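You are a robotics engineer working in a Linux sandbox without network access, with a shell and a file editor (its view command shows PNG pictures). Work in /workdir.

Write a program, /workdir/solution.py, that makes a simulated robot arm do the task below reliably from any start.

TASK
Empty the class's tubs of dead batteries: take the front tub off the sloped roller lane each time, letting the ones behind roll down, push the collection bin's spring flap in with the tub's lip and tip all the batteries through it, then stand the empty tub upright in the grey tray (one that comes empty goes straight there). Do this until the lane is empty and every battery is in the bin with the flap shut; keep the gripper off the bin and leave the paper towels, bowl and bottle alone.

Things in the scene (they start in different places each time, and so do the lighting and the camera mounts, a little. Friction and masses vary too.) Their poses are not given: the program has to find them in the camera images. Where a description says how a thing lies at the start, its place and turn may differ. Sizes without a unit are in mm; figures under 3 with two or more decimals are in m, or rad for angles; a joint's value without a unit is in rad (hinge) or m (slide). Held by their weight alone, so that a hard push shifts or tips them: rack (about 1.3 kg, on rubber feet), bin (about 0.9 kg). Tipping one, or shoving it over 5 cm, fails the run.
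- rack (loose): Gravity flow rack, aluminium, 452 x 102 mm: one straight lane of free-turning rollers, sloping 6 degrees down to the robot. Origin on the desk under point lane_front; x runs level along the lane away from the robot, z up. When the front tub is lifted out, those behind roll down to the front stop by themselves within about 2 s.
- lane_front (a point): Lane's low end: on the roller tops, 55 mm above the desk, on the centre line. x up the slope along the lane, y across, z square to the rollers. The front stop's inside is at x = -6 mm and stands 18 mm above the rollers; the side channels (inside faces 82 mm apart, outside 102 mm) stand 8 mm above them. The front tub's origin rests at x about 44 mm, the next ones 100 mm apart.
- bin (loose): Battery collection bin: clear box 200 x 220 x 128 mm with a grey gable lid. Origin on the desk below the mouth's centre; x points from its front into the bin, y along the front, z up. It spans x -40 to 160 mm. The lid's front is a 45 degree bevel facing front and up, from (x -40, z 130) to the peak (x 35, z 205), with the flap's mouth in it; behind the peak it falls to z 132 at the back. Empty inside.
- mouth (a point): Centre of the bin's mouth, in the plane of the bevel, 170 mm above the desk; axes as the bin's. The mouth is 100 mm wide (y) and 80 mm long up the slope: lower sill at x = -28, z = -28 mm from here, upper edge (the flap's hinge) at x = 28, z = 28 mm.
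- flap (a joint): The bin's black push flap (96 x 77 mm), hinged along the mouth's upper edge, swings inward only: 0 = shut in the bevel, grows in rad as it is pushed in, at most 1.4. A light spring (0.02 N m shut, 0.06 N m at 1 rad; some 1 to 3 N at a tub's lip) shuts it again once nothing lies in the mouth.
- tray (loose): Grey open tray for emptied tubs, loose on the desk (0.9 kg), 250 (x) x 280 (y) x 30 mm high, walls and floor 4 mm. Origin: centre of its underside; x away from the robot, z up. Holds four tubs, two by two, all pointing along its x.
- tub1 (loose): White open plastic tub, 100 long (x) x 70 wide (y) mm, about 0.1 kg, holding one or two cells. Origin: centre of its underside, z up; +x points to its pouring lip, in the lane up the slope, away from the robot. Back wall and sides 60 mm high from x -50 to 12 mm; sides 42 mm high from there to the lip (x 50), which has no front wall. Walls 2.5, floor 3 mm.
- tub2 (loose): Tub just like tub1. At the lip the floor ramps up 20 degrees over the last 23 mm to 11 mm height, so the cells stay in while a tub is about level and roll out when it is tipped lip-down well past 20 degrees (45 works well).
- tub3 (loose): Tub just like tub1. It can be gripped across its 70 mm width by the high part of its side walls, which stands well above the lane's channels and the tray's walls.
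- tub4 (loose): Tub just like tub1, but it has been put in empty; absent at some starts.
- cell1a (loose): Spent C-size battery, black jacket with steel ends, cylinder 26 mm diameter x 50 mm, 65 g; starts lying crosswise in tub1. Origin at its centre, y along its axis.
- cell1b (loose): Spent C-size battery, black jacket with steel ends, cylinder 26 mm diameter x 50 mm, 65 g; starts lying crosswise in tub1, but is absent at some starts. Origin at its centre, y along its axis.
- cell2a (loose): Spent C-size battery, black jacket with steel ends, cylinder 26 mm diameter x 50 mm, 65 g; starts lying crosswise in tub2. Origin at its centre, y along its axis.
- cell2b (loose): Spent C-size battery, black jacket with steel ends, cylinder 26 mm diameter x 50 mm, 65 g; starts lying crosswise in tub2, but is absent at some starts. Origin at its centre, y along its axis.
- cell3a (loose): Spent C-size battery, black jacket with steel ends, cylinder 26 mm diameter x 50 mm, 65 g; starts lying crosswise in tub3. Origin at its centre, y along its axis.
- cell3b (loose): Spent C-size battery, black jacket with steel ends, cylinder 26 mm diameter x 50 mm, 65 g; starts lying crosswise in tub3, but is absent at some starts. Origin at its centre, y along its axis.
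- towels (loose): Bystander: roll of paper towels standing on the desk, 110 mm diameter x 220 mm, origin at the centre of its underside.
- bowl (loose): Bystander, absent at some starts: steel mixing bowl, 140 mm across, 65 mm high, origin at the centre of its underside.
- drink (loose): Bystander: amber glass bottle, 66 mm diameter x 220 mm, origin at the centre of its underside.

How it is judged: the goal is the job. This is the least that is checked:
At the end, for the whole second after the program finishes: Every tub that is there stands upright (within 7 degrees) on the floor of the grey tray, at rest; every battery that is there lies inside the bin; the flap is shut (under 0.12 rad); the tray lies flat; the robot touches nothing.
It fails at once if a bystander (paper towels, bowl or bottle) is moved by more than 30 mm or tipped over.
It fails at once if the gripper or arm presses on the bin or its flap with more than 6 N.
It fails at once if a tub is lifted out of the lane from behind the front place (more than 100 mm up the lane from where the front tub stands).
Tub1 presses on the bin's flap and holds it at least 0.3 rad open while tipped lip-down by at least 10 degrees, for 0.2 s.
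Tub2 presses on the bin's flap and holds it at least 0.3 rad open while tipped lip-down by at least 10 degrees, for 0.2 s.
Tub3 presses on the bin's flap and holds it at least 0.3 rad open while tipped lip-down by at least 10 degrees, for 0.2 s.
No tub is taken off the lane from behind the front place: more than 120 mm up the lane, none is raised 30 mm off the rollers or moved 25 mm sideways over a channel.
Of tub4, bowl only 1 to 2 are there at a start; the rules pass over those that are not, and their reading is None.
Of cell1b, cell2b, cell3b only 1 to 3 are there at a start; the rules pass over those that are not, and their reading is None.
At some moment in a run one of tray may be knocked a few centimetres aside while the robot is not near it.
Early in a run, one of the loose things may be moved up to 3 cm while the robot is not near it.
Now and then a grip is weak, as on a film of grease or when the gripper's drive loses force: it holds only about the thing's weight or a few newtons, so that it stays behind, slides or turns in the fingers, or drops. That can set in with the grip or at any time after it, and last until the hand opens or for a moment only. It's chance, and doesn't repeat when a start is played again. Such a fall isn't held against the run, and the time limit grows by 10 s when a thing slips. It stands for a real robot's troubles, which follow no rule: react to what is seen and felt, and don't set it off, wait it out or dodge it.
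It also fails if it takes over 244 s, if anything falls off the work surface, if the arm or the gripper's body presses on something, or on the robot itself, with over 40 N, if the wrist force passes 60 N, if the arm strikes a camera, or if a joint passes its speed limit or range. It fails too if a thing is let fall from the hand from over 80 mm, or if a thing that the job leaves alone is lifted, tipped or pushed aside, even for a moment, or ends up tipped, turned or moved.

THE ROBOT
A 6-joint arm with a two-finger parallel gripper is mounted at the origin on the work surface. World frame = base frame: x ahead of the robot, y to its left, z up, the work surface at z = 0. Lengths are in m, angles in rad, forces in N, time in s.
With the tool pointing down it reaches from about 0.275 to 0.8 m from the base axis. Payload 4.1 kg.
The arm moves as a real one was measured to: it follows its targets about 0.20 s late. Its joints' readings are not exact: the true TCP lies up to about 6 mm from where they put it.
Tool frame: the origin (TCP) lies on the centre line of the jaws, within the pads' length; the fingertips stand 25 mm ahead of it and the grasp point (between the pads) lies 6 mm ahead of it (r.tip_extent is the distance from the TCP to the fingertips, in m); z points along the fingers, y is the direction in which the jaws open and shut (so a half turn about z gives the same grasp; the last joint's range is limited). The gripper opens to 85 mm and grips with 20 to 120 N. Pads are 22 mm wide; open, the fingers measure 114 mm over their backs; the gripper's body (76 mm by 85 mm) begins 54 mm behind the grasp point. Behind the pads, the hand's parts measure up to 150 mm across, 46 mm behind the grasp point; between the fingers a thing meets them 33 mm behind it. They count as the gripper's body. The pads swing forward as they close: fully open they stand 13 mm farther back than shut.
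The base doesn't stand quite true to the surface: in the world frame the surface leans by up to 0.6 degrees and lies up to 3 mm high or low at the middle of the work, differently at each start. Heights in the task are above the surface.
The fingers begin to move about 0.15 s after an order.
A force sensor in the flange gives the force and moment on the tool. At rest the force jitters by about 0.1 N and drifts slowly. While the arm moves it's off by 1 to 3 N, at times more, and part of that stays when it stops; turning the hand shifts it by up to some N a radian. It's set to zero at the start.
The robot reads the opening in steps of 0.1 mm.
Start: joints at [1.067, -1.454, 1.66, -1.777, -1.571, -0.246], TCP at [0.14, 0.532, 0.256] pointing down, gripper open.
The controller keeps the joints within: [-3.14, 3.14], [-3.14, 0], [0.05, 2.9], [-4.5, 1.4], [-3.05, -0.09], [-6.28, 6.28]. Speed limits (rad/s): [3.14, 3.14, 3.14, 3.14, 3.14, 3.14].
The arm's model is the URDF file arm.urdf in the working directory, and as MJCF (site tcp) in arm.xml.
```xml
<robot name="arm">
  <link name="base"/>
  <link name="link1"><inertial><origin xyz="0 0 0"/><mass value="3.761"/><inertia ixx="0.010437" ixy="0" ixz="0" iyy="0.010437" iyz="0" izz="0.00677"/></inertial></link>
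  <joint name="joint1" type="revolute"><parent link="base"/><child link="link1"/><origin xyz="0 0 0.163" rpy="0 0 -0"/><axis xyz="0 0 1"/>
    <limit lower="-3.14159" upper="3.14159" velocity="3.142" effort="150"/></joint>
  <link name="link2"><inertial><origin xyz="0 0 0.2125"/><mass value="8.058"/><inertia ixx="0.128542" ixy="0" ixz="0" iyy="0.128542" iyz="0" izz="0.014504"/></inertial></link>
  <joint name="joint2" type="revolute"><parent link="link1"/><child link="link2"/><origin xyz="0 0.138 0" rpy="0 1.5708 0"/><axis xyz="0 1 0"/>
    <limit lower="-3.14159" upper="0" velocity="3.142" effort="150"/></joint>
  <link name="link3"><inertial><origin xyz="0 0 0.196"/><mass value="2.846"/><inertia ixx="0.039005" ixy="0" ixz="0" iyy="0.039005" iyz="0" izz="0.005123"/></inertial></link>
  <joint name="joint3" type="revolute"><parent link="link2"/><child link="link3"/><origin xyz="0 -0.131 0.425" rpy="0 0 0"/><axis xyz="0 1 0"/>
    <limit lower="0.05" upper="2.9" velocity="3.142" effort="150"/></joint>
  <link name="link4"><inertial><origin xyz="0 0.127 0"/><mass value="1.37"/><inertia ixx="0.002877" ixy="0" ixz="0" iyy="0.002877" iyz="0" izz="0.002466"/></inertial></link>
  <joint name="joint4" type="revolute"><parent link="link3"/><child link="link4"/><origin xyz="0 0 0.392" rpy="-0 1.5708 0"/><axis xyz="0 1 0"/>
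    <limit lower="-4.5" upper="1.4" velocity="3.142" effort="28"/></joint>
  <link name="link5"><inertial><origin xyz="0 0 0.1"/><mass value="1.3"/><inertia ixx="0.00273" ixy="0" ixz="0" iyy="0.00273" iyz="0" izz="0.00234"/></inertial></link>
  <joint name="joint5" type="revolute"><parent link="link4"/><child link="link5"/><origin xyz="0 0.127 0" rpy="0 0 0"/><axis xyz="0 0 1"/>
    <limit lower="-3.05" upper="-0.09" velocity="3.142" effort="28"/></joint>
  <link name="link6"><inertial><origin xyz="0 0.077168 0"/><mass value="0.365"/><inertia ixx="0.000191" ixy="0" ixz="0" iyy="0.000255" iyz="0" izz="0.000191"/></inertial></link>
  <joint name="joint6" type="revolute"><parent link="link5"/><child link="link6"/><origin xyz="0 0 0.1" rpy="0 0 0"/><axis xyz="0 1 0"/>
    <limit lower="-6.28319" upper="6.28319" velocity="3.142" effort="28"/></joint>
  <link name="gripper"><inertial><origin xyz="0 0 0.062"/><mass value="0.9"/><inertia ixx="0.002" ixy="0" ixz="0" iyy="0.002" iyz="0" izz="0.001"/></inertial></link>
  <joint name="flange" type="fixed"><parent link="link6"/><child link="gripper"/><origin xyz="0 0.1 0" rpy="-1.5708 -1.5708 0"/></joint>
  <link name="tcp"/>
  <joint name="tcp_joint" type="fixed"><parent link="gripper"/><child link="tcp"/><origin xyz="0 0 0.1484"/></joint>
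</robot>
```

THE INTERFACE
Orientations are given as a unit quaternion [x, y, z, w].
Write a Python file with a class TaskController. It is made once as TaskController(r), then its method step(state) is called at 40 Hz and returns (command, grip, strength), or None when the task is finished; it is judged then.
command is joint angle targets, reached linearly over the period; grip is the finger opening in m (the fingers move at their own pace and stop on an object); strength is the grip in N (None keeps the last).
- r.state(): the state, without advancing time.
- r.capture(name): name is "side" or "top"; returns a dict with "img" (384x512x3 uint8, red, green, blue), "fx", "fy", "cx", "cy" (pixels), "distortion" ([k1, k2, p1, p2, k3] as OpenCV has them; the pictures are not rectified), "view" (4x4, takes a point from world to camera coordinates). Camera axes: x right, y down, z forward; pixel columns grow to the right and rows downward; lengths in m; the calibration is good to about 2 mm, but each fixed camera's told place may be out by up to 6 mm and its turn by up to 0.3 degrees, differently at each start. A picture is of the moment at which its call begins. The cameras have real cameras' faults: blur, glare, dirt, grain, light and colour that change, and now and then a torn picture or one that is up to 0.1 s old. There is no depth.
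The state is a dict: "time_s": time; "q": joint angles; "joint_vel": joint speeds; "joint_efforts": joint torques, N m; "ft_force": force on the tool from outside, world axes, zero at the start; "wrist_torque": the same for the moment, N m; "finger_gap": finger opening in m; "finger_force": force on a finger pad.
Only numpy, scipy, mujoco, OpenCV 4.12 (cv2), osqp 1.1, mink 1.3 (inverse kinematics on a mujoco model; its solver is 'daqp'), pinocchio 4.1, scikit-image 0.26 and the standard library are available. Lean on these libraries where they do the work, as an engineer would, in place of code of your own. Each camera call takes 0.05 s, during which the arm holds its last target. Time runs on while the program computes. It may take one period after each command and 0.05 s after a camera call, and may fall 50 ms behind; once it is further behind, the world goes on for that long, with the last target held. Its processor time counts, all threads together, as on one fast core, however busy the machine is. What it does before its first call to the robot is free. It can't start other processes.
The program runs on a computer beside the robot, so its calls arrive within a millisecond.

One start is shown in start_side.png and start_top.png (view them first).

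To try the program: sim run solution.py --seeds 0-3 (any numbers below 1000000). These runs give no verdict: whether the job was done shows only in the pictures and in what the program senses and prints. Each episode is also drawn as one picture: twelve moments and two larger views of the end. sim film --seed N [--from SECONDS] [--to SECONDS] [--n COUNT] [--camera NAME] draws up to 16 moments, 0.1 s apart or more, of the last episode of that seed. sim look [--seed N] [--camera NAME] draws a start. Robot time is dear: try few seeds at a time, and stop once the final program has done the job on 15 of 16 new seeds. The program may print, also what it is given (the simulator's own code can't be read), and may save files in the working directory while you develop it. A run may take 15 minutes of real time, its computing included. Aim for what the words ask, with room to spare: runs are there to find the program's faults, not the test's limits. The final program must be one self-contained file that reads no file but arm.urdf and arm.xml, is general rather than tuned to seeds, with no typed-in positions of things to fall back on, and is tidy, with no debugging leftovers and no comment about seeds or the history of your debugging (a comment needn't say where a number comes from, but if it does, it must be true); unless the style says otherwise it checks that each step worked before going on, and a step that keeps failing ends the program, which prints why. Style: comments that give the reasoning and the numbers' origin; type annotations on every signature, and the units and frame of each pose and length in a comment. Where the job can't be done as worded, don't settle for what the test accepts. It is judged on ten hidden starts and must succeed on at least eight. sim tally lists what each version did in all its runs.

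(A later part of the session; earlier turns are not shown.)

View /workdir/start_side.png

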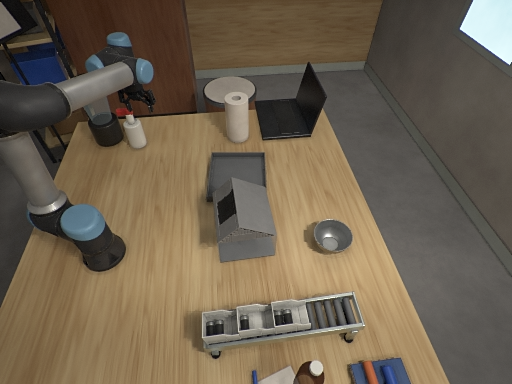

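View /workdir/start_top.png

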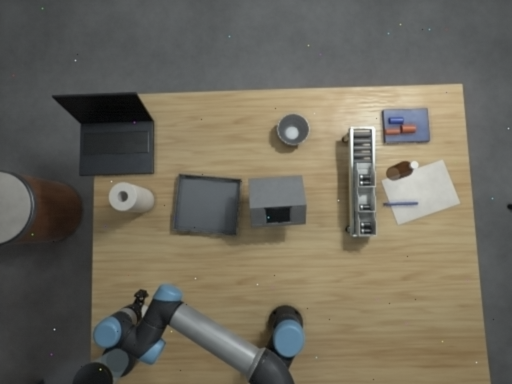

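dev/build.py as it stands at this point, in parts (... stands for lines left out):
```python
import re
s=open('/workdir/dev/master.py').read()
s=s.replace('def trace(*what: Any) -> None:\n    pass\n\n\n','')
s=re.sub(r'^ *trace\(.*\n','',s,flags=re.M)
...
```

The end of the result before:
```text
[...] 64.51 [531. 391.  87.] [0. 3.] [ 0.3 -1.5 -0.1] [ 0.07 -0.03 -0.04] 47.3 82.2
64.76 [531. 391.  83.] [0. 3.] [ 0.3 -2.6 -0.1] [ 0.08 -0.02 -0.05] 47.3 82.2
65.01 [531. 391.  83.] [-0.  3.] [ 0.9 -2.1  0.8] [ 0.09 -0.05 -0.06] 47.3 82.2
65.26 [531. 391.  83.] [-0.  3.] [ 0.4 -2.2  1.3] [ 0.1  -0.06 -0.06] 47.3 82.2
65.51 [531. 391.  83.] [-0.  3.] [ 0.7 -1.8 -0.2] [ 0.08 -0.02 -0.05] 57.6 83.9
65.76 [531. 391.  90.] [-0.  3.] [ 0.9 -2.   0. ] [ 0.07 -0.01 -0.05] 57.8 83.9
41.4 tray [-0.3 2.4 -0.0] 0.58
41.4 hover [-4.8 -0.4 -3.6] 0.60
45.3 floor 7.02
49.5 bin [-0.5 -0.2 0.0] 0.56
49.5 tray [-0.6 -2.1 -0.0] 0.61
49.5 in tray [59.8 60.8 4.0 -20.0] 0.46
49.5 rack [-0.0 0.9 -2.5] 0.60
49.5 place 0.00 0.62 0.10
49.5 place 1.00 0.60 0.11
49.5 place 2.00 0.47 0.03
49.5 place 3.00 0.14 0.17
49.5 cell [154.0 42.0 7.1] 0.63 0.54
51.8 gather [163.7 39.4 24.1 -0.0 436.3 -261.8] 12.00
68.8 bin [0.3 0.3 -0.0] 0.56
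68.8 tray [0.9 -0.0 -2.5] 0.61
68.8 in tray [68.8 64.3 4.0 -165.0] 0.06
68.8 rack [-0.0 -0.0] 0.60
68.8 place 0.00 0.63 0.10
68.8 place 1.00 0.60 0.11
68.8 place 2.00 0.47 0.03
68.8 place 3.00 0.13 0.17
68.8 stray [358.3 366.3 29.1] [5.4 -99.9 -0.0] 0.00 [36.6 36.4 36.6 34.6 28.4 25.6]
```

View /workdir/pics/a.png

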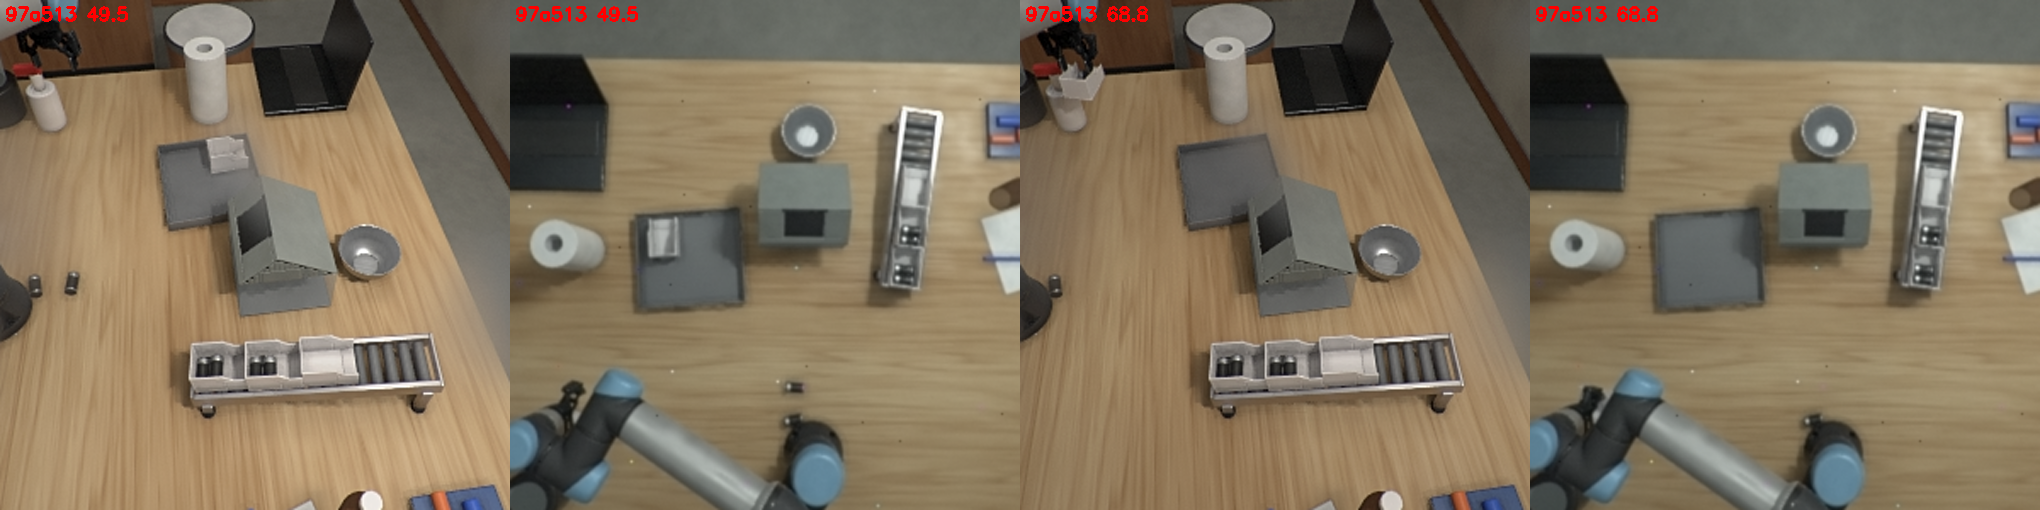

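```bash
cd /workdir && export OMP_NUM_THREADS=1; cat > dev/ed4.py <<'E'
p='/workdir/dev/master.py'; s=open(p).read()
def R(a,b):
    global s
    assert s.count(a)==1,(s.count(a),a)
    s=s.replace(a,b)
R('def grip(self, least: float, most: float) -> Steps:','def grip(self, least: float, most: float, strength: float) -> Steps:')
R('        self.strength = FIRM_GRIP\n','        self.strength = strength\n')
R('force < FIRM_GRIP / 2:','force < strength / 2:')
R('self.state["finger_force"] < FIRM_GRIP / 3:','self.state["finger_force"] < self.strength / 3:')
R('arm.grip(0.066, 0.074)','arm.grip(0.066, 0.074, FIRM_GRIP)')
R('arm.grip(0.022, 0.058)  # a cell is 26 mm across and 50 mm long','arm.grip(0.022, 0.058, SOFT_GRIP)  # a cell is 26 mm by 50 mm')
R('''        # Held across, it is let go crosswise inside the tub; otherwise the fingers stay above it.
''','''        # It is let go crosswise. Held by its ends, the opening fingers would wedge in the tub, so
        # their tips stay 14 mm above the rim and the cell falls about 60 mm.
''')
R('0.055 if across else 0.085','0.055 if across else 0.095')
R('''        self.cells_tried: list[Array] = []  # the same, of those the hand has been to
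        self.gave_up_cell = False
''','''        self.cells_tried: list[Array] = []  # the same, once for each try at picking one up
''')
R('''        if self.gave_up_cell:
''','''        if self.cells:
''')
R('''        cells = find_cells(self.tray.local(views), self.start_views, self.desk, solids)
        # What has twice not been there to pick up is given up on; it may well be a shadow.
        self.cells = [cell for cell in cells
                      if sum(norm(cell - tried) < 0.015 for tried in self.cells_tried) < 2]
        self.gave_up_cell = len(self.cells) < len(cells)
''','''        self.cells = find_cells(self.tray.local(views), self.start_views, self.desk, solids)
        # One that has resisted two tries is left, so that the rest of the job gets done.
        todo = [cell for cell in self.cells
                if sum(norm(cell - tried) < 0.015 for tried in self.cells_tried) < 2]
''')
R('''        elif self.cells and self.in_tray:
            self.cells_tried.append(self.cells[0])
            yield from self.gather(self.cells.pop(0))
''','''        elif todo and self.in_tray:
            self.cells_tried.append(todo[0])
            self.cells = [cell for cell in self.cells if cell is not todo[0]]
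            yield from self.gather(todo[0])
''')
R('        self.untidy = bool(self.cells)\n','        self.untidy = bool(todo)\n')
open(p,'w').write(s)
E
python dev/ed4.py; python dev/build.py; awk 'length>100{print FILENAME": "FNR}' solution.py; time dev/go.sh 15 dev/inj.py; for h in $(grep -oP '^\s+id \K\w+' /tmp/last.txt); do python dev/lib.py $h | grep -E "==|pick|landed|held|stray|cell|gather|floor|darkness"; done
```

```bash
cd /workdir && sed -n 455,880p solution.py
```

```bash
cd /workdir && sed -n 880,1345p solution.py
```

```text
seed 15: ran (78.28 s, 4.06 s of it while the program computed)
  peaks (forces smoothed over 0.04 s; joint_speed as a share of its limit): {'wrist_N': 22.22, 'joint_speed': 0.51}
  printed:
    /workdir/dev/try.py:1389: UserWarning: Gimbal lock detected. Setting third angle to zero since it is not possible to uniquely determine all angles.
      yield from super().pick(*a)
    id 53f823
    drop after 4.5
    24 s: the load slipped out of the fingers; trying again.
    47 s: 1 of 4 tubs in the tray.
    77 s: 2 of 4 tubs in the tray.
    test over
    Done: the lane is empty, the tubs stand empty in the tray, the flap is shut.
seed 15 drawn, picture: /workdir/pics/film_55_15.png
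1 run
== 53f823
13.4 pick [472.9 -229.6 53.8 -0.3 -104.7 -105.6] [-17.0 44.9 -174.5]
21.2 held [-2.1 -0.0 -5.4] 0.57 0.67 0.68
29.4 stray [510.6 27.2 44.1] [0.0 -0.0 100.0] 0.00 [33.7 31.1 31.3 46.7 30.5]
29.4 cell [448.0 18.0 7.1] 0.44 0.44
32.3 pick [510.6 27.2 44.1 -112.3 -1570.8] [2.0 52.6 872.7]
45.9 floor 10.59
54.1 darkness 0.61
54.1 pick [473.3 -225.9 53.8 -0.8 -104.7 -108.1] [-17.0 44.9 -174.5]
62.0 held [-2.2 -0.0 -5.0] 0.00 0.67 0.68
69.6 held [-2.1 -0.0 -5.4] 0.86 0.66 0.67
75.7 floor 5.20

real	4m43.092s
user	0m0.077s
sys	0m0.033s
```

```text
TOOL = pose(roll=np.pi)  # the tool frame in the hand frame, and the other way round
OPEN = 0.085  # the jaws' full opening
SOFT_GRIP, FIRM_GRIP = 25.0, 80.0  # N: near the least, and two thirds of the most
FLANGE_TO_TIPS = 0.160  # the URDF's 148 mm to the TCP, and 12 mm on to the open fingertips
JOINT_SPEED = 1.6  # rad/s, half the limit
ELBOW_RANGE = (0.3, 2.7)  # nearly stretched; folded as at the stated least reach of 0.275 m


class Arm:
    """Kinematics and guarded motion. The moves are generators that set `target` each period."""

    def __init__(self) -> None:
        self.model = mujoco.MjModel.from_xml_path("arm.xml")
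        self.config = mink.Configuration(self.model)
        self.task = mink.FrameTask("tcp", "site", position_cost=1.0, orientation_cost=0.3)
        self.state: dict[str, Array] = {}
        self.target = np.zeros(6)  # joint angles
        self.aim = np.zeros(6)  # coordinates of the commanded hand pose, yaw unwrapped
        self.opening, self.strength = OPEN, SOFT_GRIP
        self.held_width: float | None = None  # of the thing that should be between the pads
        self.mind_weak_grip = False  # whether a fall of the pads' force interrupts a move
        self.tip_moment = np.zeros(3)  # N m, world axes: of the last contact, between the tips

    def sense(self, state: dict[str, Any]) -> None:
        """Take in this period's readings."""
        first = not self.state
        self.state = {key: np.array(value) for key, value in state.items()}
        if first:
            self.target, self.aim = self.state["q"], coords(self.hand())

    def hand(self, joints: Array | None = None) -> Array:
        """The hand's pose at these joint angles, by default the measured ones."""
        self.config.update(self.state["q"] if joints is None else joints)
        return self.config.get_transform_frame_to_world("tcp", "site").as_matrix() @ TOOL

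    def solids(self) -> list[Array]:
        """The hand and the links where they are now."""
        hand = self.hand()
        return [hand @ solid for solid in HAND_SOLIDS] + [
            self.config.get_transform_frame_to_world(link, "body").as_matrix() @ solid
            for link, solid in LINK_SOLIDS.items()]

    def plan(self, goals: Sequence[Array]) -> tuple[Array, Array] | None:
        """Hand coordinates and joint angles along straight legs; None if out of reach."""
        path, joints = [self.aim], [self.target]
        for goal in goals:
            start, end = path[-1], coords(goal)
            # Turn the shorter way, unless that would wind the wrist up.
            end[5] = min((yaw for yaw in end[5] + 2 * np.pi * np.arange(-1, 2) if abs(yaw) < 4),
                         key=lambda yaw: abs(yaw - start[5]))
            count = 1 + int(max(norm((end - start)[:3]) / 0.02, norm((end - start)[3:]) / 0.08))
            path += list(np.linspace(start, end, count + 1)[1:])
        self.config.update(self.target)
        for frame in poses(np.array(path[1:])):
            # Folded much past its working range, the wrist meets the shoulder.
            if not self.converge(frame, 8) or self.config.q[2] > ELBOW_RANGE[1] + 0.04:
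                return None
            joints.append(self.config.q.copy())
        return np.array(path), np.array(joints)

    def converge(self, frame: Array, iterations: int) -> bool:
        """Iterate `config` to this hand pose; whether it got there."""
        self.task.set_target(mink.SE3.from_matrix(frame @ TOOL))
        for _ in range(iterations):
            change = mink.solve_ik(self.config, [self.task], 1.0, "daqp", damping=1e-6)
            self.config.integrate_inplace(change / max(1, abs(change).max() / 0.4), 1.0)
            if abs(change).max() < 2e-3:
                return bool(norm(self.task.compute_error(self.config)) < 1e-3)
        return False

    def ease(self, frame: Array) -> float:
        """How far (rad) the elbow stays inside its range at this hand pose; negative if not."""
        # Start from the elbow-up posture of the start, turned towards the pose.
        bearing = np.arctan2(frame[1, 3], frame[0, 3]) - 0.3
        self.config.update(np.array([bearing, -1.45, 1.7, -1.8, -np.pi / 2,
                                     bearing - coords(frame)[5] - np.pi / 2]))
        if not self.converge(frame, 25):
            return -1.0
        elbow = self.config.q[2]
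        return float(min(elbow - ELBOW_RANGE[0], ELBOW_RANGE[1] - elbow))

    def wait(self, seconds: float) -> Steps:
        for _ in range(round(seconds / PERIOD)):
            yield
            self.check_hold()

    def halt(self, joints: Array) -> None:
        """Make these joint angles the target, and go on from there."""
        yaw, self.target, self.aim = self.aim[5], joints, coords(self.hand(joints))
        self.aim[5] = np.unwrap([yaw, self.aim[5]])[1]

    def check_hold(self) -> None:
        """A lost load shows as the jaws closing, a weak grip as the pads' force falling."""
        if not self.held_width:
            return
        if self.state["finger_gap"] < self.held_width - 0.005:
            self.held_width = None
            raise Setback("the load slipped out of the fingers")
        if self.mind_weak_grip and self.state["finger_force"] < self.strength / 3:
            self.mind_weak_grip = False
            raise Setback("the grip went weak")

    def feel(self, *goals: Array, speed: float, turn: float = 1.2, limit: float = 4.0,
             settle: float = 0.3) -> Steps:
        """Move through the hand poses until the force changes by `limit` (N).

        Returns the hand's pose at that contact, or None if there was none."""
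        planned = self.plan(goals)
        if planned is None:
            raise Setback("a move is out of the arm's reach")
        legs, joint_legs = (np.diff(rows, axis=0) for rows in planned)
        times = np.r_[0, np.cumsum(1e-6 + np.max([
            norm(legs[:, :3], axis=1) / speed, norm(legs[:, 3:], axis=1) / turn,
            abs(joint_legs).max(1) / JOINT_SPEED], axis=0))]
        # Two moving averages bound acceleration and jerk; slow moves need hardly any.
        half = 5 if speed > 0.1 else 2
        ticks = np.arange(-2 * half, times[-1] / PERIOD + 2 * half + 1) * PERIOD
        rows = np.array([np.interp(ticks, times, column) for column in np.hstack(planned).T]).T
        for _ in range(2):
            rows = uniform_filter1d(rows, 2 * half + 1, axis=0, mode="nearest")
        before, trail = self.state, [self.state["q"]]
        for row in [*rows, *[rows[-1]] * round(settle / PERIOD)]:
            self.aim, self.target = row[:6], row[6:]
            yield
            self.check_hold()
            force, moment = (self.state[key] - before[key] for key in ("ft_force", "wrist_torque"))
            if norm(force) > limit:
                contact = self.hand()
                self.tip_moment = moment + np.cross(FLANGE_TO_TIPS * contact[:3, 2], force)
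                # The target leads the arm by 0.2 s: pull it back to just short of the contact.
                self.halt(trail[-3:][0])
                yield from self.wait(0.25)
                return contact
            trail.append(self.state["q"])
        return None

    def move(self, *goals: Array, speed: float = 0.4, turn: float = 1.2,
             settle: float = 0.3) -> Steps:
        """A move on which nothing should be met; 15 N is well above the sensor's error."""
        contact = yield from self.feel(*goals, speed=speed, turn=turn, limit=15, settle=settle)
        if contact is not None:
            raise Setback("the hand ran into something")

    def grip(self, least: float, most: float, strength: float) -> Steps:
        """Close on a thing whose width lies in this range, and check that it is held firmly.

        The pads swing forward as they close and press the thing down, so they land softly before
        they squeeze. Returns that load on the wrist (N), which lifting will take off again."""
        unloaded = self.state["ft_force"]
        self.opening, self.strength = least - 0.008, SOFT_GRIP
        yield from self.wait(0.3 + (self.state["finger_gap"] - least) / 0.12)  # lag and travel
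        self.strength = strength
        yield from self.wait(0.35)
        gap, force = float(self.state["finger_gap"]), self.state["finger_force"]
        if not least < gap < most or force < strength / 2:
            raise Setback(f"no firm grip ({gap / MM:.0f} mm, {force:.0f} N)")
        self.held_width, self.mind_weak_grip = gap, True
        return norm(self.state["ft_force"] - unloaded)

    def release(self, opening: float = OPEN) -> Steps:
        self.held_width, self.opening = None, opening
        yield from self.wait(0.45)


# ---------------------------------------------------------------------------------------- job

TRAVEL_HEIGHT = 0.195  # of the TCP over the desk: a held tub clears the tubs in lane and tray
TRAY_FLOOR = 0.004  # over the desk
LEVEL = np.cos(25 * DEG)  # a tub whose z axis is less upright than this has fallen on something
MAX_SETBACKS = 6  # without one more emptied tub reaching the tray
GATE = pose(0.29, 0.25, 0.28)  # a hand pose between the start and the work, above everything


def grasp(lean: float, x: float = -0.017) -> Array:
    """The hand's pose in a tub's frame, `x` along the tub and leaning back from the lip by `lean`.

    By default the pads are over the centre of mass of a loaded tub, so that it has little cause to
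    turn. They sit higher with more lean, which keeps the linkage (27 mm behind the TCP) off the
    rim."""
    return pose(x, 0, 0.043 + 0.011 * abs(lean), pitch=-lean)


def lip_at(x: float, z: float, tilt: float) -> Array:
    """A tub's pose in the bin's frame, from its lip's place (mm from the mouth's centre) and its
    lip-down tilt (degrees)."""
    return pose(x * MM, 0, 0.170 + z * MM, pitch=tilt * DEG) @ pose(-0.050, 0, -0.011)


# Tub poses in the bin's frame. The tub goes in level, 11 mm over the sill, and tips only once its
# lip is inside. It is the top corners of the side walls, 31 mm above the lip, that hold the flap,
# so the gap for the 26 mm cells is 31 mm times the cosine of the angle between flap and tub. A
# steep tub opens that gap with the flap less far in: at 62 degrees the bin stays put, while at 50
# the spring pushed hard enough to slide it. From x = 8 mm on the walls meet the mouth's upper edge.
STAND_OFF = lip_at(-68, -5, -5)
ENTRY = lip_at(-6, -6, 0)
TIPPING = [lip_at(-5, -14, 25), lip_at(-5, -16, 62)]
POURING = lip_at(4, -16, 62)

# Tub poses in the tray's frame, far row first: 12 mm between the rows, 15 mm to the end walls.
SLOTS = [pose(x, y, TRAY_FLOOR) for x in (0.056, -0.056) for y in (0.060, -0.060)]
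# The ways a dropped tub can lie, in a frame on the desk under its middle: upright, on either side,
# on its back wall, upside down.
RESTS = [pose(), pose(0, 0.030, 0.035, roll=90 * DEG), pose(0, -0.030, 0.035, roll=-90 * DEG),
         pose(0.030, 0, 0.050, pitch=-90 * DEG), pose(z=0.060, roll=180 * DEG)]


@dataclass(eq=False)
class Stowed:
    """A tub in the tray."""

    place: Array  # its pose in the tray's frame
    pours: int  # how often it has been tipped since cells last went in
    loaded: bool  # known to hold cells, whatever the cameras say

    def in_slot(self) -> bool:
        """Whether it stands near enough to a slot, and square enough, to leave the others free."""
        return abs(self.place[1, 0]) < 0.2 and any(
            (abs(self.place - slot)[:2, 3] < (0.014, 0.025)).all() for slot in SLOTS)


@dataclass
class Held:
    """The tub in the hand."""

    hold: Array  # the hand's pose in the tub's frame
    origin: Array  # the hand's pose where it was gripped
    loaded: bool  # it holds cells
    pours: int  # as for a stowed tub


class TaskController:
    """Looks at the scene, does the most pressing thing, and looks again, until nothing is left."""

    rack: Fixture
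    bin: Fixture
    tray: Fixture
    start_views: list[View]  # side, top: the scene before anything was touched
    start_hand: Array  # the hand's pose in those pictures

    def __init__(self, r: Any) -> None:
        self.robot = r
        self.arm = Arm()
        self.job = self.run()
        self.setbacks = 0  # since the job last got further
        self.desk = 0.0  # world z of the desk at the rack, by the joints' readings
        self.tub_count = self.in_lane = 0
        self.empty_turn: int | None = None  # how many tubs come before the one put in empty
        self.in_tray: list[Stowed] = []
        self.held: Held | None = None
        self.untidy = False  # a tub or cells may lie about
        self.cells: list[Array] = []  # world centres of spilt cells
        self.cells_tried: list[Array] = []  # the same, once for each try at picking one up
        self.last_hold = np.zeros(3)  # world point near which a missing tub was last had
        self.bin_error = np.zeros(3)  # world: seen minus expected place of a tub before the bin
        self.last_offset = np.zeros(3)  # the same as last measured, whether from a slip or not

    def step(self, state: dict[str, Any]) -> tuple[Array, float, float] | None:
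        """Joint targets, jaw opening and grip strength for the next period; None at the end."""
        self.arm.sense(state)
        try:
            next(self.job)
        except StopIteration:
            print("Done: the lane is empty, the tubs stand empty in the tray, the flap is shut.")
            return None
        except (Failure, Setback) as reason:
            print(f"Stopped: {reason}.")
            return None
        return self.arm.target, self.arm.opening, self.arm.strength

    def run(self) -> Steps:
        yield from self.calibrate()
        most_done, troubled = 0, False
        while True:
            try:
                if troubled:
                    yield from self.recover()
                troubled = False
                if not (yield from self.do_next()):
                    return
            except Setback as reason:
                if self.setbacks == MAX_SETBACKS:
                    raise Failure(f"too many setbacks in a row, the last: {reason}") from None
                self.report(f"{reason}; trying again")
                self.setbacks, troubled = self.setbacks + 1, True
            done = sum(not stowed.loaded for stowed in self.in_tray)
            if done > most_done:
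                most_done, self.setbacks = done, 0
                self.report(f"{done} of {self.tub_count} tubs in the tray")

    def report(self, news: str) -> None:
        print(f"{self.arm.state['time_s']:.0f} s: {news}.")

    def do_next(self) -> Steps:
        """One piece of the job; returns False when there is none left."""
        if self.untidy and (yield from self.tidy_up()):
            return True
        # From here, before the lane, the arm hides neither lane nor tray from the cameras.
        yield from self.travel(self.rack.pose @ pose(-0.07, 0, TRAVEL_HEIGHT))
        views = self.look()
        self.survey_tray(views, forget=True)
        front = self.survey_lane(views)
        if self.tub_missing():
            self.untidy = True
            raise Setback("a tub is neither in the lane nor in the tray")
        if self.in_lane and front is None:
            raise Setback("no tub stands at the front stop")
        for stowed in self.in_tray:
            tub = self.tray.pose @ stowed.place
            loaded = stowed.loaded or (stowed.pours < 2 and self.shows_cells(self.tray, views, tub))
            if loaded or (self.in_lane and not stowed.in_slot()):
                yield from self.process(tub, loaded, stowed)
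                return True
        if front is not None:
            # Tipping an empty tub costs only time, so it takes two signs to pass one as empty.
            empty = (self.tub_count - self.in_lane == self.empty_turn
                     and not self.shows_cells(self.rack, views, front))
            yield from self.process(front, not empty)
            return True
        self.final_check(views)
        return False

    # -- finding the fixtures

    def capture(self, name: str) -> dict[str, Any]:
        """A picture; in dim light, where the grain would blunt the edges, the mean of three."""
        shot = self.robot.capture(name)
        light = np.log(np.float32(shot["img"]) + 12).mean(2)
        if np.median(abs(light - cv2.GaussianBlur(light, (0, 0), 1))) > 0.016:
            more = [self.robot.capture(name)["img"] for _ in range(2)]
            shot = {**shot, "img": np.mean([shot["img"], *more], 0)}
        return shot

    def look(self) -> list[View]:
        """The side and the top view, in the order used throughout."""
        return [View(self.capture(name)) for name in ("side", "top")]

    def blockers(self, but: Fixture | None = None) -> list[Array]:
        """The arm's and the fixtures' solids, which can hide an edge."""
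        return self.arm.solids() + [
            solid for thing in (self.rack, self.bin, self.tray) if thing is not but
            for solid in thing.solids()]

    def find_fixtures(self, views: list[View]) -> None:
        """Search the arm's reach for the rack, bin and tray, which face the robot."""
        found, solids = [], []
        for name, shape in (("rack", loaded_rack(3)), ("bin", BIN), ("tray", TRAY)):
            frame, score = fit(views, shape, pose(0.5), (0.26, 0.62, 0, 0, 0, 0.5),
                               flat(0.01, 0.07), solids, tries=8)
            if score < FIXTURE_SCORE:
                raise Failure(f"the {name} was not found")
            found.append(Fixture(name, shape, frame))
            solids = solids + found[-1].solids()
        self.rack, self.bin, self.tray = found
        # A row of tubs looks much the same one place further on.
        if fit(views[:1], TUB.part(TUB.is_rim), self.rack.pose @ lane_place(-1), flat(0.02, 0.08),
               flat(0.004, 0.04), [])[1] > TUB_SCORE:
            self.rack.pose = self.rack.pose @ pose(-0.1 * np.cos(6 * DEG))

    def calibrate(self) -> Steps:
        """Tie the cameras to the arm: together they can be out by more than the 7 mm that the
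        open fingers have to spare beside a tub."""
        self.start_views, self.start_hand = self.look(), self.arm.hand()
        self.find_fixtures(self.start_views)
        side_shift = yield from self.show_fingers()
        self.desk = yield from self.feel_desk()
        # The side camera is now true at the rack; further off, both cameras have an equal say.
        shifts = np.array([side_shift, np.zeros(3)])
        self.rack.reconcile(self.start_views, shifts, self.desk, 0, [])
        solids = self.rack.solids()
        for thing in (self.bin, self.tray):
            thing.reconcile(self.start_views, self.rack.shifts, self.desk, 0.5, solids)
            solids = solids + thing.solids()
        views = self.rack.local(self.start_views)
        fits = [self.tub_in_lane(views, index, []) for index in range(4)]
        self.tub_count = self.in_lane = 3 + fits[3][1]
        if self.tub_count == 4:  # the fourth tub of a start is an empty one
            self.empty_turn = int(np.argmin([darkness_inside(views, tub, []) for tub, _ in fits]))

    def show_fingers(self) -> Steps:
        """How far (world) the side camera shows the open fingers from where the joints put them."""
        # Hand poses: broadside to the camera, near the base, and higher than anything on the desk.
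        yield from self.arm.move(pose(0.31, 0.25, 0.30, yaw=1.5), pose(0.28, -0.17, 0.28, yaw=1.9))
        for _ in range(3):
            side, hand = View(self.capture("side")), self.arm.hand()
            seen, score = fit([side], OPEN_FINGERS, hand, flat(0.021, 0), flat(0.003, 0), [])
            if score > TUB_SCORE:
                sight = (hand[:3, 3] - side.eye) / norm(hand[:3, 3] - side.eye)
                shift = (seen - hand)[:3, 3]
                return shift - sight * (shift @ sight)  # one picture says nothing about depth
            yield from self.arm.wait(0.5)
        raise Failure("the side camera does not see the fingers")

    def feel_desk(self) -> Steps:
        """The desk's world z before the lane. Its lean and height and the joints' errors add up to
        under 15 mm; at 6 mm/s the arm's lag pressed the shut fingers on it with 20 to 30 N."""
        arm = self.arm
        arm.opening = 0.0
        spot = self.rack.pose @ pose(-0.1, 0, self.robot.tip_extent)
        yield from arm.move(at_height(spot, 0.17), pose(z=0.015) @ spot, turn=2.0)
        contact = yield from arm.feel(pose(z=-0.015) @ spot, speed=0.006)
        if contact is None:
            raise Failure("the fingers did not meet the desk")
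        yield from arm.move(at_height(spot, 0.1), settle=0)
        arm.opening = OPEN
        return contact[2, 3] - self.robot.tip_extent

    # -- keeping track of the tubs

    def tub_in_lane(self, views: list[View], index: int, solids: list[Array]) -> tuple[Array, bool]:
        """The pose of the tub at this place in the lane, and whether there is one.

        Channels and rollers mimic a rim fairly well, so the rollers' stripes, where the plain front
        half of a tub's floor would be, count against it: in the pictures that left about 0.3 or
        more for a tub and about 0.1 or less for none."""
        place = self.rack.pose @ lane_place(index)
        tub, score = fit(views, TUB.part(TUB.is_rim), place, flat(0.008, 0.08), flat(0.004, 0.04),
                         solids, tries=2)
        floor = apply(place, lattice(np.arange(2, 44, 2), np.arange(-12, 21, 4), (8,)) * MM)
        stripes = detrend(views[1].sample(views[1].light, floor).reshape(21, -1).mean(1)).std()
        return tub, score - stripes > 0.22

    def survey_lane(self, views: list[View]) -> Array | None:
        """Update the rack's pose and the count of its tubs; the front tub's pose, if any."""
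        solids = self.arm.solids()
        self.rack.shape = loaded_rack(max(self.in_lane - 1, 0))
        self.rack.track(views, solids)
```

```text
        self.rack.track(views, solids)
        local = self.rack.local(views)
        fits = [self.tub_in_lane(local, index, solids) for index in range(4)]
        present = [there for _, there in fits]
        fallen = self.fallen_on_lane(local, solids) if self.setbacks else None
        present[0] |= fallen is not None
        self.in_lane = min(sum(present), 4 - len(self.in_tray))
        self.tub_count = max(self.tub_count, self.in_lane + len(self.in_tray))
        self.rack.shape = loaded_rack(self.in_lane)
        if fallen is not None or not (self.in_lane and present[0]):
            return fallen
        # The sharper side camera, which was tied to the fingers, has the last word.
        return polish(local[:1], TUB.part(TUB.is_rim), fits[0][0], flat(0.003, 0.02), solids)[0]

    def fallen_on_lane(self, views: list[View], solids: list[Array]) -> Array | None:
        """The pose of a tub that fell back and lies tilted on the front stop or the tub behind.

        Matched freely, level tubs came out tilted by up to 9 degrees and 0.04 better."""
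        place = self.rack.pose @ lane_place(0)
        level_score = fit(views, TUB, place, flat(0.008, 0.08), flat(0.004, 0.04), solids)[1]
        tub, _ = fit(views, TUB, place @ pose(z=0.036), (0.04, 0, 0.03, 0, 0.9, 0),
                     (0.005, 0, 0.005, 0, 0.1, 0), solids)
        tub, score = polish(views, TUB, tub, (0.004, 0.006, 0.004, 0, 0.08, 0.08), solids)
        tilted = turn_between(place, tub) > 12 * DEG
        return tub if tilted and score > max(level_score + 0.07, 0.35) else None

    def tub_missing(self) -> bool:
        return self.in_lane + len(self.in_tray) < self.tub_count

    def stowed_bodies(self, but: Stowed | None = None) -> list[Array]:
        """The solids of the tubs in the tray."""
        return [self.tray.pose @ stowed.place @ TUB_BODY
                for stowed in self.in_tray if stowed is not but]

    def survey_tray(self, views: list[View], forget: bool) -> None:
        """Update the poses of the tray and its tubs. With a clear view, `forget` tubs not seen;
        otherwise, with the hand in the way, only a good match may move one."""
        self.tray.track(views, self.blockers(but=self.tray) + self.stowed_bodies())
        local, solids = self.tray.local(views), self.blockers()
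        for stowed in list(self.in_tray):
            tub, score = fit(local, TUB, self.tray.pose @ stowed.place, flat(0.024, 0.2),
                             flat(0.004, 0.1), solids + self.stowed_bodies(but=stowed))
            if score > TUB_SCORE * (0.9 if forget else 1.2):
                stowed.place = inv(self.tray.pose) @ tub
            elif forget:
                self.in_tray.remove(stowed)
                self.last_hold = tub[:3, 3]

    def shows_cells(self, near: Fixture, views: list[View], tub: Array) -> bool:
        """Whether the tub at this pose, in or on the fixture, looks as if it held a cell."""
        return darkness_inside(near.local(views), tub, self.arm.solids()) > LOADED_DARKNESS

    def sight_held(self, views: list[View]) -> tuple[Array, Array]:
        """Before the bin: the held tub's pose by the joints, and as the side camera sees it."""
        expected = self.arm.hand() @ inv(self.held.hold)
        side = [self.bin.local(views)[0].without(apply(self.bin.pose, BIN.points))]
        step, solids = (0.004, 0, 0.004, 0, 0.1, 0), self.blockers()
        near, near_score = polish(side, TUB, pose(*self.bin_error) @ expected, step, solids)
        far, far_score = fit(side, TUB, expected, (0.024, 0, 0.032, 0, 0.6, 0), step, solids)
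        # A slip is the rarer case, so it has to explain the picture clearly better.
        seen, score = (far, far_score) if far_score > near_score + 0.05 else (near, near_score)
        if score < TUB_SCORE:
            raise Setback("the held tub cannot be made out")
        return expected, seen

    def final_check(self, views: list[View]) -> None:
        """With the lane empty and all tubs seen in the tray: the cells and the flap."""
        if any(self.shows_cells(self.tray, views, self.tray.pose @ stowed.place)
               for stowed in self.in_tray):
            raise Failure("a tub still looks as if it held a cell after being tipped twice")
        if self.cells:
            raise Failure("what looks like a spilt cell could not be picked up")
        # A shut flap fills the mouth with black, darker than the grey lid beside it (bin frame).
        self.bin.track(views, self.blockers(but=self.bin))
        side = self.bin.local(views)[0]
        slope = np.arange(-20, 21, 5)
        flap, lid = (side.sample(side.light, apply(self.bin.pose, MM * np.array(
            [(s, y, 170 + s) for s in slope for y in ys]))) for ys in ((-30, 0, 30), (-80, 80)))
        if np.percentile(flap, 80) > np.median(lid):
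            raise Failure("the flap does not look shut")

    # -- moving tubs

    def travel(self, goal: Array, *then: Array, speed: float = 0.4, settle: float = 0.3) -> Steps:
        """Go to a hand pose at travelling height, round the front of the bin, and `then` on."""
        here = pose(*self.arm.aim)
        height = self.desk + TRAVEL_HEIGHT
        route = [at_height(here, height)] if here[2, 3] < height - 0.03 else []
        ends = [apply(inv(self.bin.pose), frame[:3, 3]) for frame in (here, goal)]
        sides = [np.sign(y) * (abs(y) > 0.12) for _, y, _ in ends]
        for (x, _, _), side in zip(ends, sides):
            # 0.13 before the mouth a held tub's lip clears the bin's front by 25 mm, and
            # 0.21 beside it the fingers clear its side by 50 mm.
            if sides[0] != sides[1] and side and x > -0.13:
                corner = here.copy()
                corner[:3, 3] = apply(self.bin.pose, (-0.13, 0.21 * side, TRAVEL_HEIGHT))
                route.append(corner)
        yield from self.arm.move(*route, goal, *then, speed=speed, turn=1.6, settle=settle)

    def raised(self, hand: Array) -> Array:
        """This hand pose at travelling height."""
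        return at_height(hand, self.desk + TRAVEL_HEIGHT)

    def process(self, tub: Array, loaded: bool, stowed: Stowed | None = None) -> Steps:
        """Take the tub at this pose, tip its cells into the bin, and stand it in the tray."""
        hold = self.choose_grasp(tub, loaded, stowed)
        yield from self.pick(tub, hold, loaded, stowed)
        # Where only an awkward grasp was possible, the tub is gripped afresh from the tray.
        if loaded and self.can_pour(hold):
            yield from self.pour()
        yield from self.stow()

    def can_pour(self, hold: Array) -> bool:
        """Whether this grasp (tub frame) keeps the hand off the lid, and in reach, when tipped."""
        return (hold[0, 3] < -0.01 and coords(hold)[4] < -9 * DEG
                and self.arm.ease(self.bin.pose @ pose(0.01) @ POURING @ hold) > 0.1)

    def pouring_grasp(self) -> Array:
        """The least leaning grasp (tub frame) to pour with; lean brings the wrist nearer."""
        for lean in np.arange(10, 36, 5) * DEG:
            if self.can_pour(grasp(lean)):
                return grasp(lean)
        raise Failure("the bin is out of reach")

    def over_tray(self, point: Array) -> bool:
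        """Whether this world point lies within the tray's outline."""
        return bool((abs(apply(inv(self.tray.pose), point)[:2]) < (0.125, 0.140)).all())

    def obstacles(self, where: Array, but: Stowed | None = None) -> list[Array]:
        """What stands on the desk, apart from the rack, for work at this world point."""
        tray = TRAY_WALLS if self.over_tray(where) else [TRAY_BODY]
        return [self.bin.pose @ BIN_BODY, *(self.tray.pose @ solid for solid in tray),
                *self.stowed_bodies(but), *(pose(*cell) @ CELL_BODY for cell in self.cells)]

    def choose_grasp(self, tub: Array, loaded: bool, stowed: Stowed | None) -> Array:
        """The first grasp (tub frame) in order of preference with reach and room for the hand."""
        holds = [self.pouring_grasp() if loaded else grasp(5 * DEG)] + [
            grasp(lean * DEG, x) for x in (-0.017, -0.036, 0.002)
            for lean in (0, -20, 20, -35, 35, -50)]
        if tub[2, 2] < LEVEL:  # then the hand should come from above, as nearly as it can
            holds.sort(key=lambda hold: -min((tub @ hold)[2, 2], LEVEL))
        points = carried(tub @ np.array(holds), hand_points(OPEN))
        solids = self.obstacles(tub[:3, 3], stowed) + [self.rack.pose @ RACK_BODY]
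        room = np.minimum(clearance(points, solids), points[..., 2].min(1) - self.desk - 0.005)
        for wanted in (0.005, 0.0):
            for hold in np.array(holds)[room > wanted]:
                if self.arm.ease(tub @ hold) > 0:
                    return hold
        raise Setback("there is no room to grip a tub")

    def straddle(self, tub: Array, hold: Array) -> Steps:
        """Bring the open fingers down beside the tub's walls; returns the hand's pose there."""
        arm = self.arm
        # A tub that lies tilted is approached along the fingers, any other along its own z.
        back = hold[:3, 2] if tub[2, 2] < LEVEL else np.array([0, 0, 1])  # tub frame

        def above(height: float) -> Array:
            return tub @ pose(*height * back) @ hold

        arm.opening = OPEN
        yield from self.travel(self.raised(above(0.08)), above(0.05), above(0.042))
        for _ in range(3):
            # Slowly while the fingertips pass the rim, on which they land if the pose is off.
            contact = yield from arm.feel(above(0.024), speed=0.014, settle=0)
            if contact is None:
                contact = yield from arm.feel(above(0), speed=0.03)
            if contact is None:
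                return above(0)
            short = (contact - above(0))[:3, 3] @ tub[:3, :3] @ back
            if short < 0.012:  # the linkage is on the rim: the tub stands higher than thought
                tub = tub @ pose(*(short + 0.003) * back)
            else:  # the moment tells which finger is on the rim, and so where the tub really is
                tub = tub @ pose(y=0.006 * np.sign(arm.tip_moment @ tub[:3, 0]))
            yield from arm.move(above(0.042), speed=0.06)
        raise Setback("the fingers do not get down beside the tub")

    def pick(self, tub: Array, hold: Array, loaded: bool, stowed: Stowed | None) -> Steps:
        """Grip the tub at this pose with the grasp `hold` and lift it clear of the one behind."""
        arm = self.arm
        hand = yield from self.straddle(tub, hold)
        load = yield from arm.grip(0.066, 0.074, FIRM_GRIP)  # the tub is 70 mm wide
        self.held = Held(hold, hand, loaded, stowed.pours if stowed else 0)
        if stowed:
            self.in_tray.remove(stowed)
        # Straight up, so that a tub that slips falls back into its place.
        lifted = pose(z=0.075) @ hand
        if (yield from arm.feel(lifted, speed=0.11, limit=load + 15, settle=0)) is not None:
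            raise Setback("the tub caught on something")

    def before_bin(self, tub: Array) -> Array:
        """The hand pose that brings the held tub to a pose in the bin's frame."""
        return pose(*-self.bin_error) @ self.bin.pose @ tub @ self.held.hold

    def pour(self) -> Steps:
        """Push the flap in with the held tub's lip, tip the cells through, and come out again."""
        arm, held = self.arm, self.held
        yield from self.travel(self.before_bin(STAND_OFF), speed=0.35)
        views = self.look()
        self.bin.track(views, self.blockers(but=self.bin))
        expected, seen = self.sight_held(views)
        # Cameras and joints were out by up to 10 mm here, which is steered out. More is a slip,
        # unless it shows again after a fresh grip.
        offset, last = (seen - expected)[:3, 3], self.last_offset
        self.last_offset = offset
        usual = min(norm(offset), norm(offset - self.bin_error)) < 0.011
        if turn_between(expected, seen) > 7 * DEG or not (usual or norm(offset - last) < 0.005):
            self.note_shift(expected, seen)
        self.bin_error = offset
        yield from arm.move(self.before_bin(STAND_OFF), self.before_bin(ENTRY), speed=0.08,
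                            settle=0)
        # With the lip in the mouth the best place for the cells is the bin, weak grip or not.
        arm.mind_weak_grip = False
        yield from arm.move(*map(self.before_bin, TIPPING), speed=0.08, turn=0.7, settle=0.1)
        deeper = pose(0.003 * held.pours)  # if a cell stayed behind last time
        yield from arm.feel(self.before_bin(deeper @ POURING), speed=0.012, limit=6)
        yield from arm.wait(0.6)  # a cell rolls the tub's length in about 0.2 s
        yield from arm.move(*map(self.before_bin, [*TIPPING[::-1], ENTRY, STAND_OFF]),
                            speed=0.11, turn=0.9)
        held.pours += 1
        views = self.look()
        expected, seen = self.sight_held(views)
        # A tub that moved in the fingers meanwhile may not have been tipped as planned.
        moved = norm((seen - expected)[:3, 3] - offset)
        if turn_between(expected, seen) > 7 * DEG or moved > 0.008:
            self.note_shift(expected, seen)
        held.loaded, arm.mind_weak_grip = False, True
        self.bin.track(views, self.blockers(but=self.bin))

    def note_shift(self, expected: Array, seen: Array) -> NoReturn:
        """Correct the grasp from the tub's two poses, so that it can be put down level."""
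        self.held.hold = inv(seen) @ pose(*self.bin_error) @ expected @ self.held.hold
        raise Setback("the tub has shifted in the fingers")

    def footprint(self) -> Array:
        """The held tub and the opened hand, as points in the tub's frame."""
        return np.r_[TUB.points[::2], apply(self.held.hold, hand_points(OPEN))]

    def free_slot(self) -> Array | None:
        """A world pose in the tray for the held tub, nudged away from what has crept near it."""
        nudges = lattice(np.arange(-3, 4) * 0.003, np.arange(-2, 3) * 0.006, *[(0,)] * 4)
        holds = [self.held.hold] + [self.pouring_grasp()] * self.held.loaded
        for slot in SLOTS:
            if any(norm((stowed.place - slot)[:2, 3]) < 0.06 for stowed in self.in_tray):
                continue
            # Turned end for end, the hand leans away from the base when the tray is close to it.
            for turn in (np.eye(4), pose(yaw=np.pi)):
                tubs = self.tray.pose @ slot @ poses(nudges) @ turn
                room = clearance(carried(tubs, self.footprint()), self.obstacles(tubs[0, :3, 3]))
                best = (room.clip(max=0.011) - 0.1 * norm(nudges, axis=1)).argmax()
                if room[best] > 0.004 and all(self.arm.ease(tubs[best] @ h) > 0 for h in holds):
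                    return tubs[best]
        return None

    def stow(self) -> Steps:
        """Stand the held tub in the tray, which may have been knocked since it was last seen."""
        held = self.held
        yield from self.travel(self.raised(self.slot() @ held.hold))
        views = self.look()
        self.survey_tray(views, forget=False)
        # The rows have little room in x, so take out what the side camera sees of an error there.
        expected = self.arm.hand() @ inv(held.hold)
        seen, score = fit(self.tray.local(views)[:1], TUB, expected, (0.008, 0, 0.008, 0, 0, 0),
                          (0.004, 0, 0.004, 0, 0, 0), self.blockers())
        error = (seen - expected)[0, 3] if score > TUB_SCORE else 0.0
        tub = self.slot()
        yield from self.put_down(pose(-error) @ tub @ held.hold, 0.013)
        self.in_tray.append(Stowed(inv(self.tray.pose) @ tub, held.pours, held.loaded))
        yield from self.let_go()

    def slot(self) -> Array:
        """As `free_slot`, where one has to be found."""
        tub = self.free_slot()
        if tub is None:
            raise Setback("the tray has no room for the tub")
        return tub

    def put_down(self, hand: Array, doubt: float) -> Steps:
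        """Lower the held tub until it stands, which it should within `doubt` of the hand pose.

        Each stage is slow enough to stay under the wrist's limit on what it might still meet."""
        arm = self.arm
        arm.mind_weak_grip = False
        yield from self.travel(self.raised(hand), pose(z=0.09) @ hand, settle=0)
        # A weak grip lets the tub slide up between the fingers, and then no contact is felt. The
        # survey of the tray that follows shows whether it stands as it should.
        for height, speed in ((0.04, 0.11), (doubt, 0.035), (-0.012, 0.014)):
            contact = yield from arm.feel(pose(z=height) @ hand, speed=speed, limit=5, settle=0.05)
            if contact is not None:
                break

    def let_go(self) -> Steps:
        """Open the jaws and rise until the fingertips are above a tub's rim."""
        self.held = None
        yield from self.arm.release()
        yield from self.arm.move(pose(z=0.05) @ pose(*self.arm.aim), speed=0.15, settle=0)

    # -- putting things right

    def recover(self) -> Steps:
        """Get the hand empty and clear, standing a tub that is still in it somewhere safe."""
        arm, held = self.arm, self.held
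        arm.mind_weak_grip = False
        if held:
            self.last_hold = arm.hand()[:3, 3]
        if held and arm.held_width and norm(self.last_hold - held.origin[:3, 3]) < 0.03:
            arm.halt(arm.state["q"])  # hardly lifted: put it back
            yield from arm.feel(held.origin, speed=0.014, limit=6)
        else:
            self.untidy |= held is not None
            yield from self.back_from_mouth()
            if held and arm.held_width:
                yield from self.put_down(self.nearest_free_spot() @ held.hold, 0.022)
                self.last_hold = arm.hand()[:3, 3]
        yield from self.let_go()

    def back_from_mouth(self) -> Steps:
        """If the hand is at the bin's mouth, level it and draw it back the way it went in."""
        here = inv(self.bin.pose) @ pose(*self.arm.aim)  # bin frame
        if self.held and abs(here[1, 3]) < 0.1 and here[0, 3] > -0.12 and here[2, 3] > 0.16:
            route = [self.before_bin(tub) for tub in (*TIPPING[::-1], ENTRY, STAND_OFF)]
            ahead = (inv(self.bin.pose) @ route)[:, 0, 3] > here[0, 3]
            yield from self.arm.move(*np.array(route)[~ahead], speed=0.08, turn=0.7)

    def nearest_free_spot(self) -> Array:
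        """A level pose for the held tub on bare desk or in the tray, as near as may be."""
        now, yaw = (self.arm.hand() @ inv(self.held.hold))[:3, 3], self.arm.aim[5]
        offsets = np.arange(-0.3, 0.31, 0.02)
        rows = lattice(now[0] + offsets, now[1] + offsets, (self.desk,), (0,), (0,), (yaw,))
        tubs = poses(rows[np.argsort(norm(rows[:, :2] - now[:2], axis=1))])
        # Bare desk was as warm in colour at the start as the desk between base and fixtures.
        top = self.tray.local(self.start_views)[1]
        floor = carried(tubs, lattice((-0.07, 0, 0.07), (-0.07, 0, 0.07), (0,)))
        warmth = top.sample(top.warmth, floor)
        tubs = tubs[warmth.min(1) > 0.6 * np.median(warmth)][:150]
        solids = [self.bin.pose @ BIN_BODY, self.tray.pose @ TRAY_BODY,
                  *(pose(*cell) @ CELL_BODY for cell in self.cells),
                  self.rack.pose @ FULL_RACK_BODY]
        tubs = tubs[clearance(carried(tubs, self.footprint()), solids) > 0.02]
        spots = list(itertools.islice(
            (tub for tub in tubs if self.arm.ease(tub @ self.held.hold) > 0), 1))
        slot = self.free_slot()
        spots += [] if slot is None else [slot]
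        if not spots:
            raise Failure("there is nowhere to put the tub down")
        return min(spots, key=lambda tub: norm(tub[:2, 3] - now[:2]))

    def tidy_up(self) -> Steps:
        """Look for a missing tub and spilt cells from where the arm started, which hides least and
        casts the same shadows as in the first pictures. Deal with one; False if none can be."""
        yield from self.travel(GATE, self.start_hand)
        views = self.look()
        self.bin.track(views, self.blockers(but=self.bin))
        self.survey_tray(views, forget=True)
        self.survey_lane(views)
        stray = self.find_stray(views) if self.tub_missing() else None
        solids = self.blockers(but=self.tray) + self.stowed_bodies() + [
            self.bin.pose @ BIN_BODY, self.rack.pose @ FULL_RACK_BODY,
            *([] if stray is None else [stray @ TUB_BODY])]
        self.cells = find_cells(self.tray.local(views), self.start_views, self.desk, solids)
        # One that has resisted two tries is left, so that the rest of the job gets done.
        todo = [cell for cell in self.cells
                if sum(norm(cell - tried) < 0.015 for tried in self.cells_tried) < 2]
        yield from self.arm.move(GATE, settle=0)
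        if stray is not None:
            if abs(stray[2, 1]) > 0.7 or stray[2, 2] < -0.7:
                raise Failure("a tub lies on its side or upside down, where it cannot be gripped")
            # In doubt, or with no view into it, it is tipped.
            loaded = not 0 < darkness_inside(self.tray.local(views), stray, []) < 0.9
            yield from self.process(stray, loaded)
        elif todo and self.in_tray:
            self.cells_tried.append(todo[0])
            self.cells = [cell for cell in self.cells if cell is not todo[0]]
            yield from self.gather(todo[0])
            return True  # still untidy: the next look shows whether the cell is gone
        self.untidy = bool(todo)
        return stray is not None

    def find_stray(self, views: list[View]) -> Array:
        """The pose of a tub near where the hand last held one, however it lies."""
        near = min((self.rack, self.bin, self.tray),
                   key=lambda thing: norm(thing.pose[:2, 3] - self.last_hold[:2]))
        local = near.local(views)
        known = self.stowed_bodies() + [self.rack.pose @ lane_place(index) @ TUB_BODY
                                        for index in range(self.in_lane)]
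        solids = self.blockers() + self.stowed_bodies()
        taken = [self.bin.pose @ BIN_BODY, self.rack.pose @ RACK_BODY, *known]

        def search(reach: float, heights: Numbers, turns: Array,
                   step: Numbers) -> tuple[Array, float]:
            """The best match within `reach`, at these heights over the desk, turned these ways."""
            offsets = np.arange(-reach, reach + 0.001, 0.01)
            spots = lattice(offsets, offsets, heights) + (*self.last_hold[:2], self.desk)
            spots = spots[clearance(spots[:, None] + (0, 0, 0.03), taken) > 0.015]
            frames = np.repeat(turns[:, None], len(spots), 1)
            frames[..., :3, 3] += spots
            scores = [agreement(local, [view.visible(TUB, group[len(group) // 2], [])
                                        .part(slice(None, None, 2)) for view in local], group, True)
                      for group in frames]
            return best_of(local, TUB, frames.reshape(-1, 4, 4), np.concatenate(scores), step,
                           solids, tries=6)

        yaws = poses(lattice(*[(0,)] * 5, np.arange(0, 360, 15) * DEG))
        results = []
        for rest in RESTS:
            up = abs(rest[2, :3]).round()  # the tub's axis that is vertical
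            results.append(search(0.24, (0,), yaws @ rest, np.r_[0.006 * (1 - up), 0.13 * up]))
        # Tubs flat on the desk scored about 0.5 or more; one that does not may lean on something.
        if max(score for _, score in results) < 0.45:
            tilts = poses(lattice((0,), (0,), (0,), (-0.3, 0, 0.3), np.arange(-2, 3) * 0.2,
                                  np.arange(-2, 3) * 0.2))
            results.append(search(0.08, np.arange(0.01, 0.15, 0.01), tilts,
                                  (0.006, 0.006, 0.006, 0.15, 0.1, 0.1)))
        tub, score = max(results, key=lambda result: result[1])
        if score < TUB_SCORE:
            raise Setback("a tub is missing")
        return tub

    def gather(self, cell: Array) -> Steps:
        """Put the cell at this world point into a tub in the tray, to be tipped like the rest."""
        arm = self.arm
        # Fingertips 5 mm over the floor when shut. The jaws open wider than the cell is long, turn
        # it square as they close, and may lean and stand off to keep clear of a wall.
        centre = pose(*cell[:2], self.desk + TRAY_FLOOR * self.over_tray(cell) + 0.030)
        hands = np.array([centre @ pose(yaw=yaw) @ pose(-0.01 * np.sign(lean), pitch=-lean * DEG)
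                          for lean in (0, 25, -25, 40, -40) for yaw in np.arange(-6, 6) * 15 * DEG])
        # The whole closing stroke has to be free, or the jaws would take a wall along.
        stroke = np.concatenate([hand_points(opening) for opening in (0.072, 0.036, 0)])
        room = clearance(carried(hands, stroke),
                         self.obstacles(cell) + [self.rack.pose @ FULL_RACK_BODY])
        for hand, gap in sorted(zip(hands, room.clip(max=0.012)), key=lambda option: -option[1]):
            if gap > 0.003 and arm.ease(hand) > 0:
                break
        else:
            raise Setback("the hand cannot get at a spilt cell")
        arm.opening = 0.072
        yield from self.travel(self.raised(hand), pose(z=0.03) @ hand)
        if (yield from arm.feel(pose(z=0.004) @ hand, speed=0.01, settle=0)) is not None:
            raise Setback("a finger landed on something beside a spilt cell")
        yield from arm.feel(hand, speed=0.01)
        unloaded = arm.state["ft_force"]
        load = yield from arm.grip(0.022, 0.058, SOFT_GRIP)  # a cell is 26 mm by 50 mm
        yield from arm.feel(pose(z=0.006) @ pose(*arm.aim), speed=0.02, limit=load + 6)
        if norm(arm.state["ft_force"] - unloaded) > 4:  # a cell weighs 0.6 N
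            raise Setback("the jaws caught more than a cell")
        arm.mind_weak_grip = False
        # It is let go crosswise. Held by its ends, the opening fingers would wedge in the tub, so
        # their tips stay 14 mm above the rim and the cell falls about 60 mm.
        stowed = max(self.in_tray, key=lambda stowed: stowed.loaded)
        across = arm.held_width < 0.04
        over = self.tray.pose @ stowed.place @ pose(-0.008, 0, 0.055 if across else 0.095)
        over = min((over @ pose(yaw=(90 * across + flip) * DEG) for flip in (0, 180)),
                   key=lambda frame: abs(coords(frame)[5] - arm.aim[5]))
        yield from arm.move(pose(z=0.03) @ hand, speed=0.08, settle=0)
        yield from self.travel(self.raised(over), pose(z=0.04) @ over)
        yield from arm.feel(over, speed=0.02)
        yield from arm.release(arm.held_width + 0.012)
        stowed.loaded, stowed.pours = True, 0
        yield from arm.move(self.raised(over), settle=0)
```

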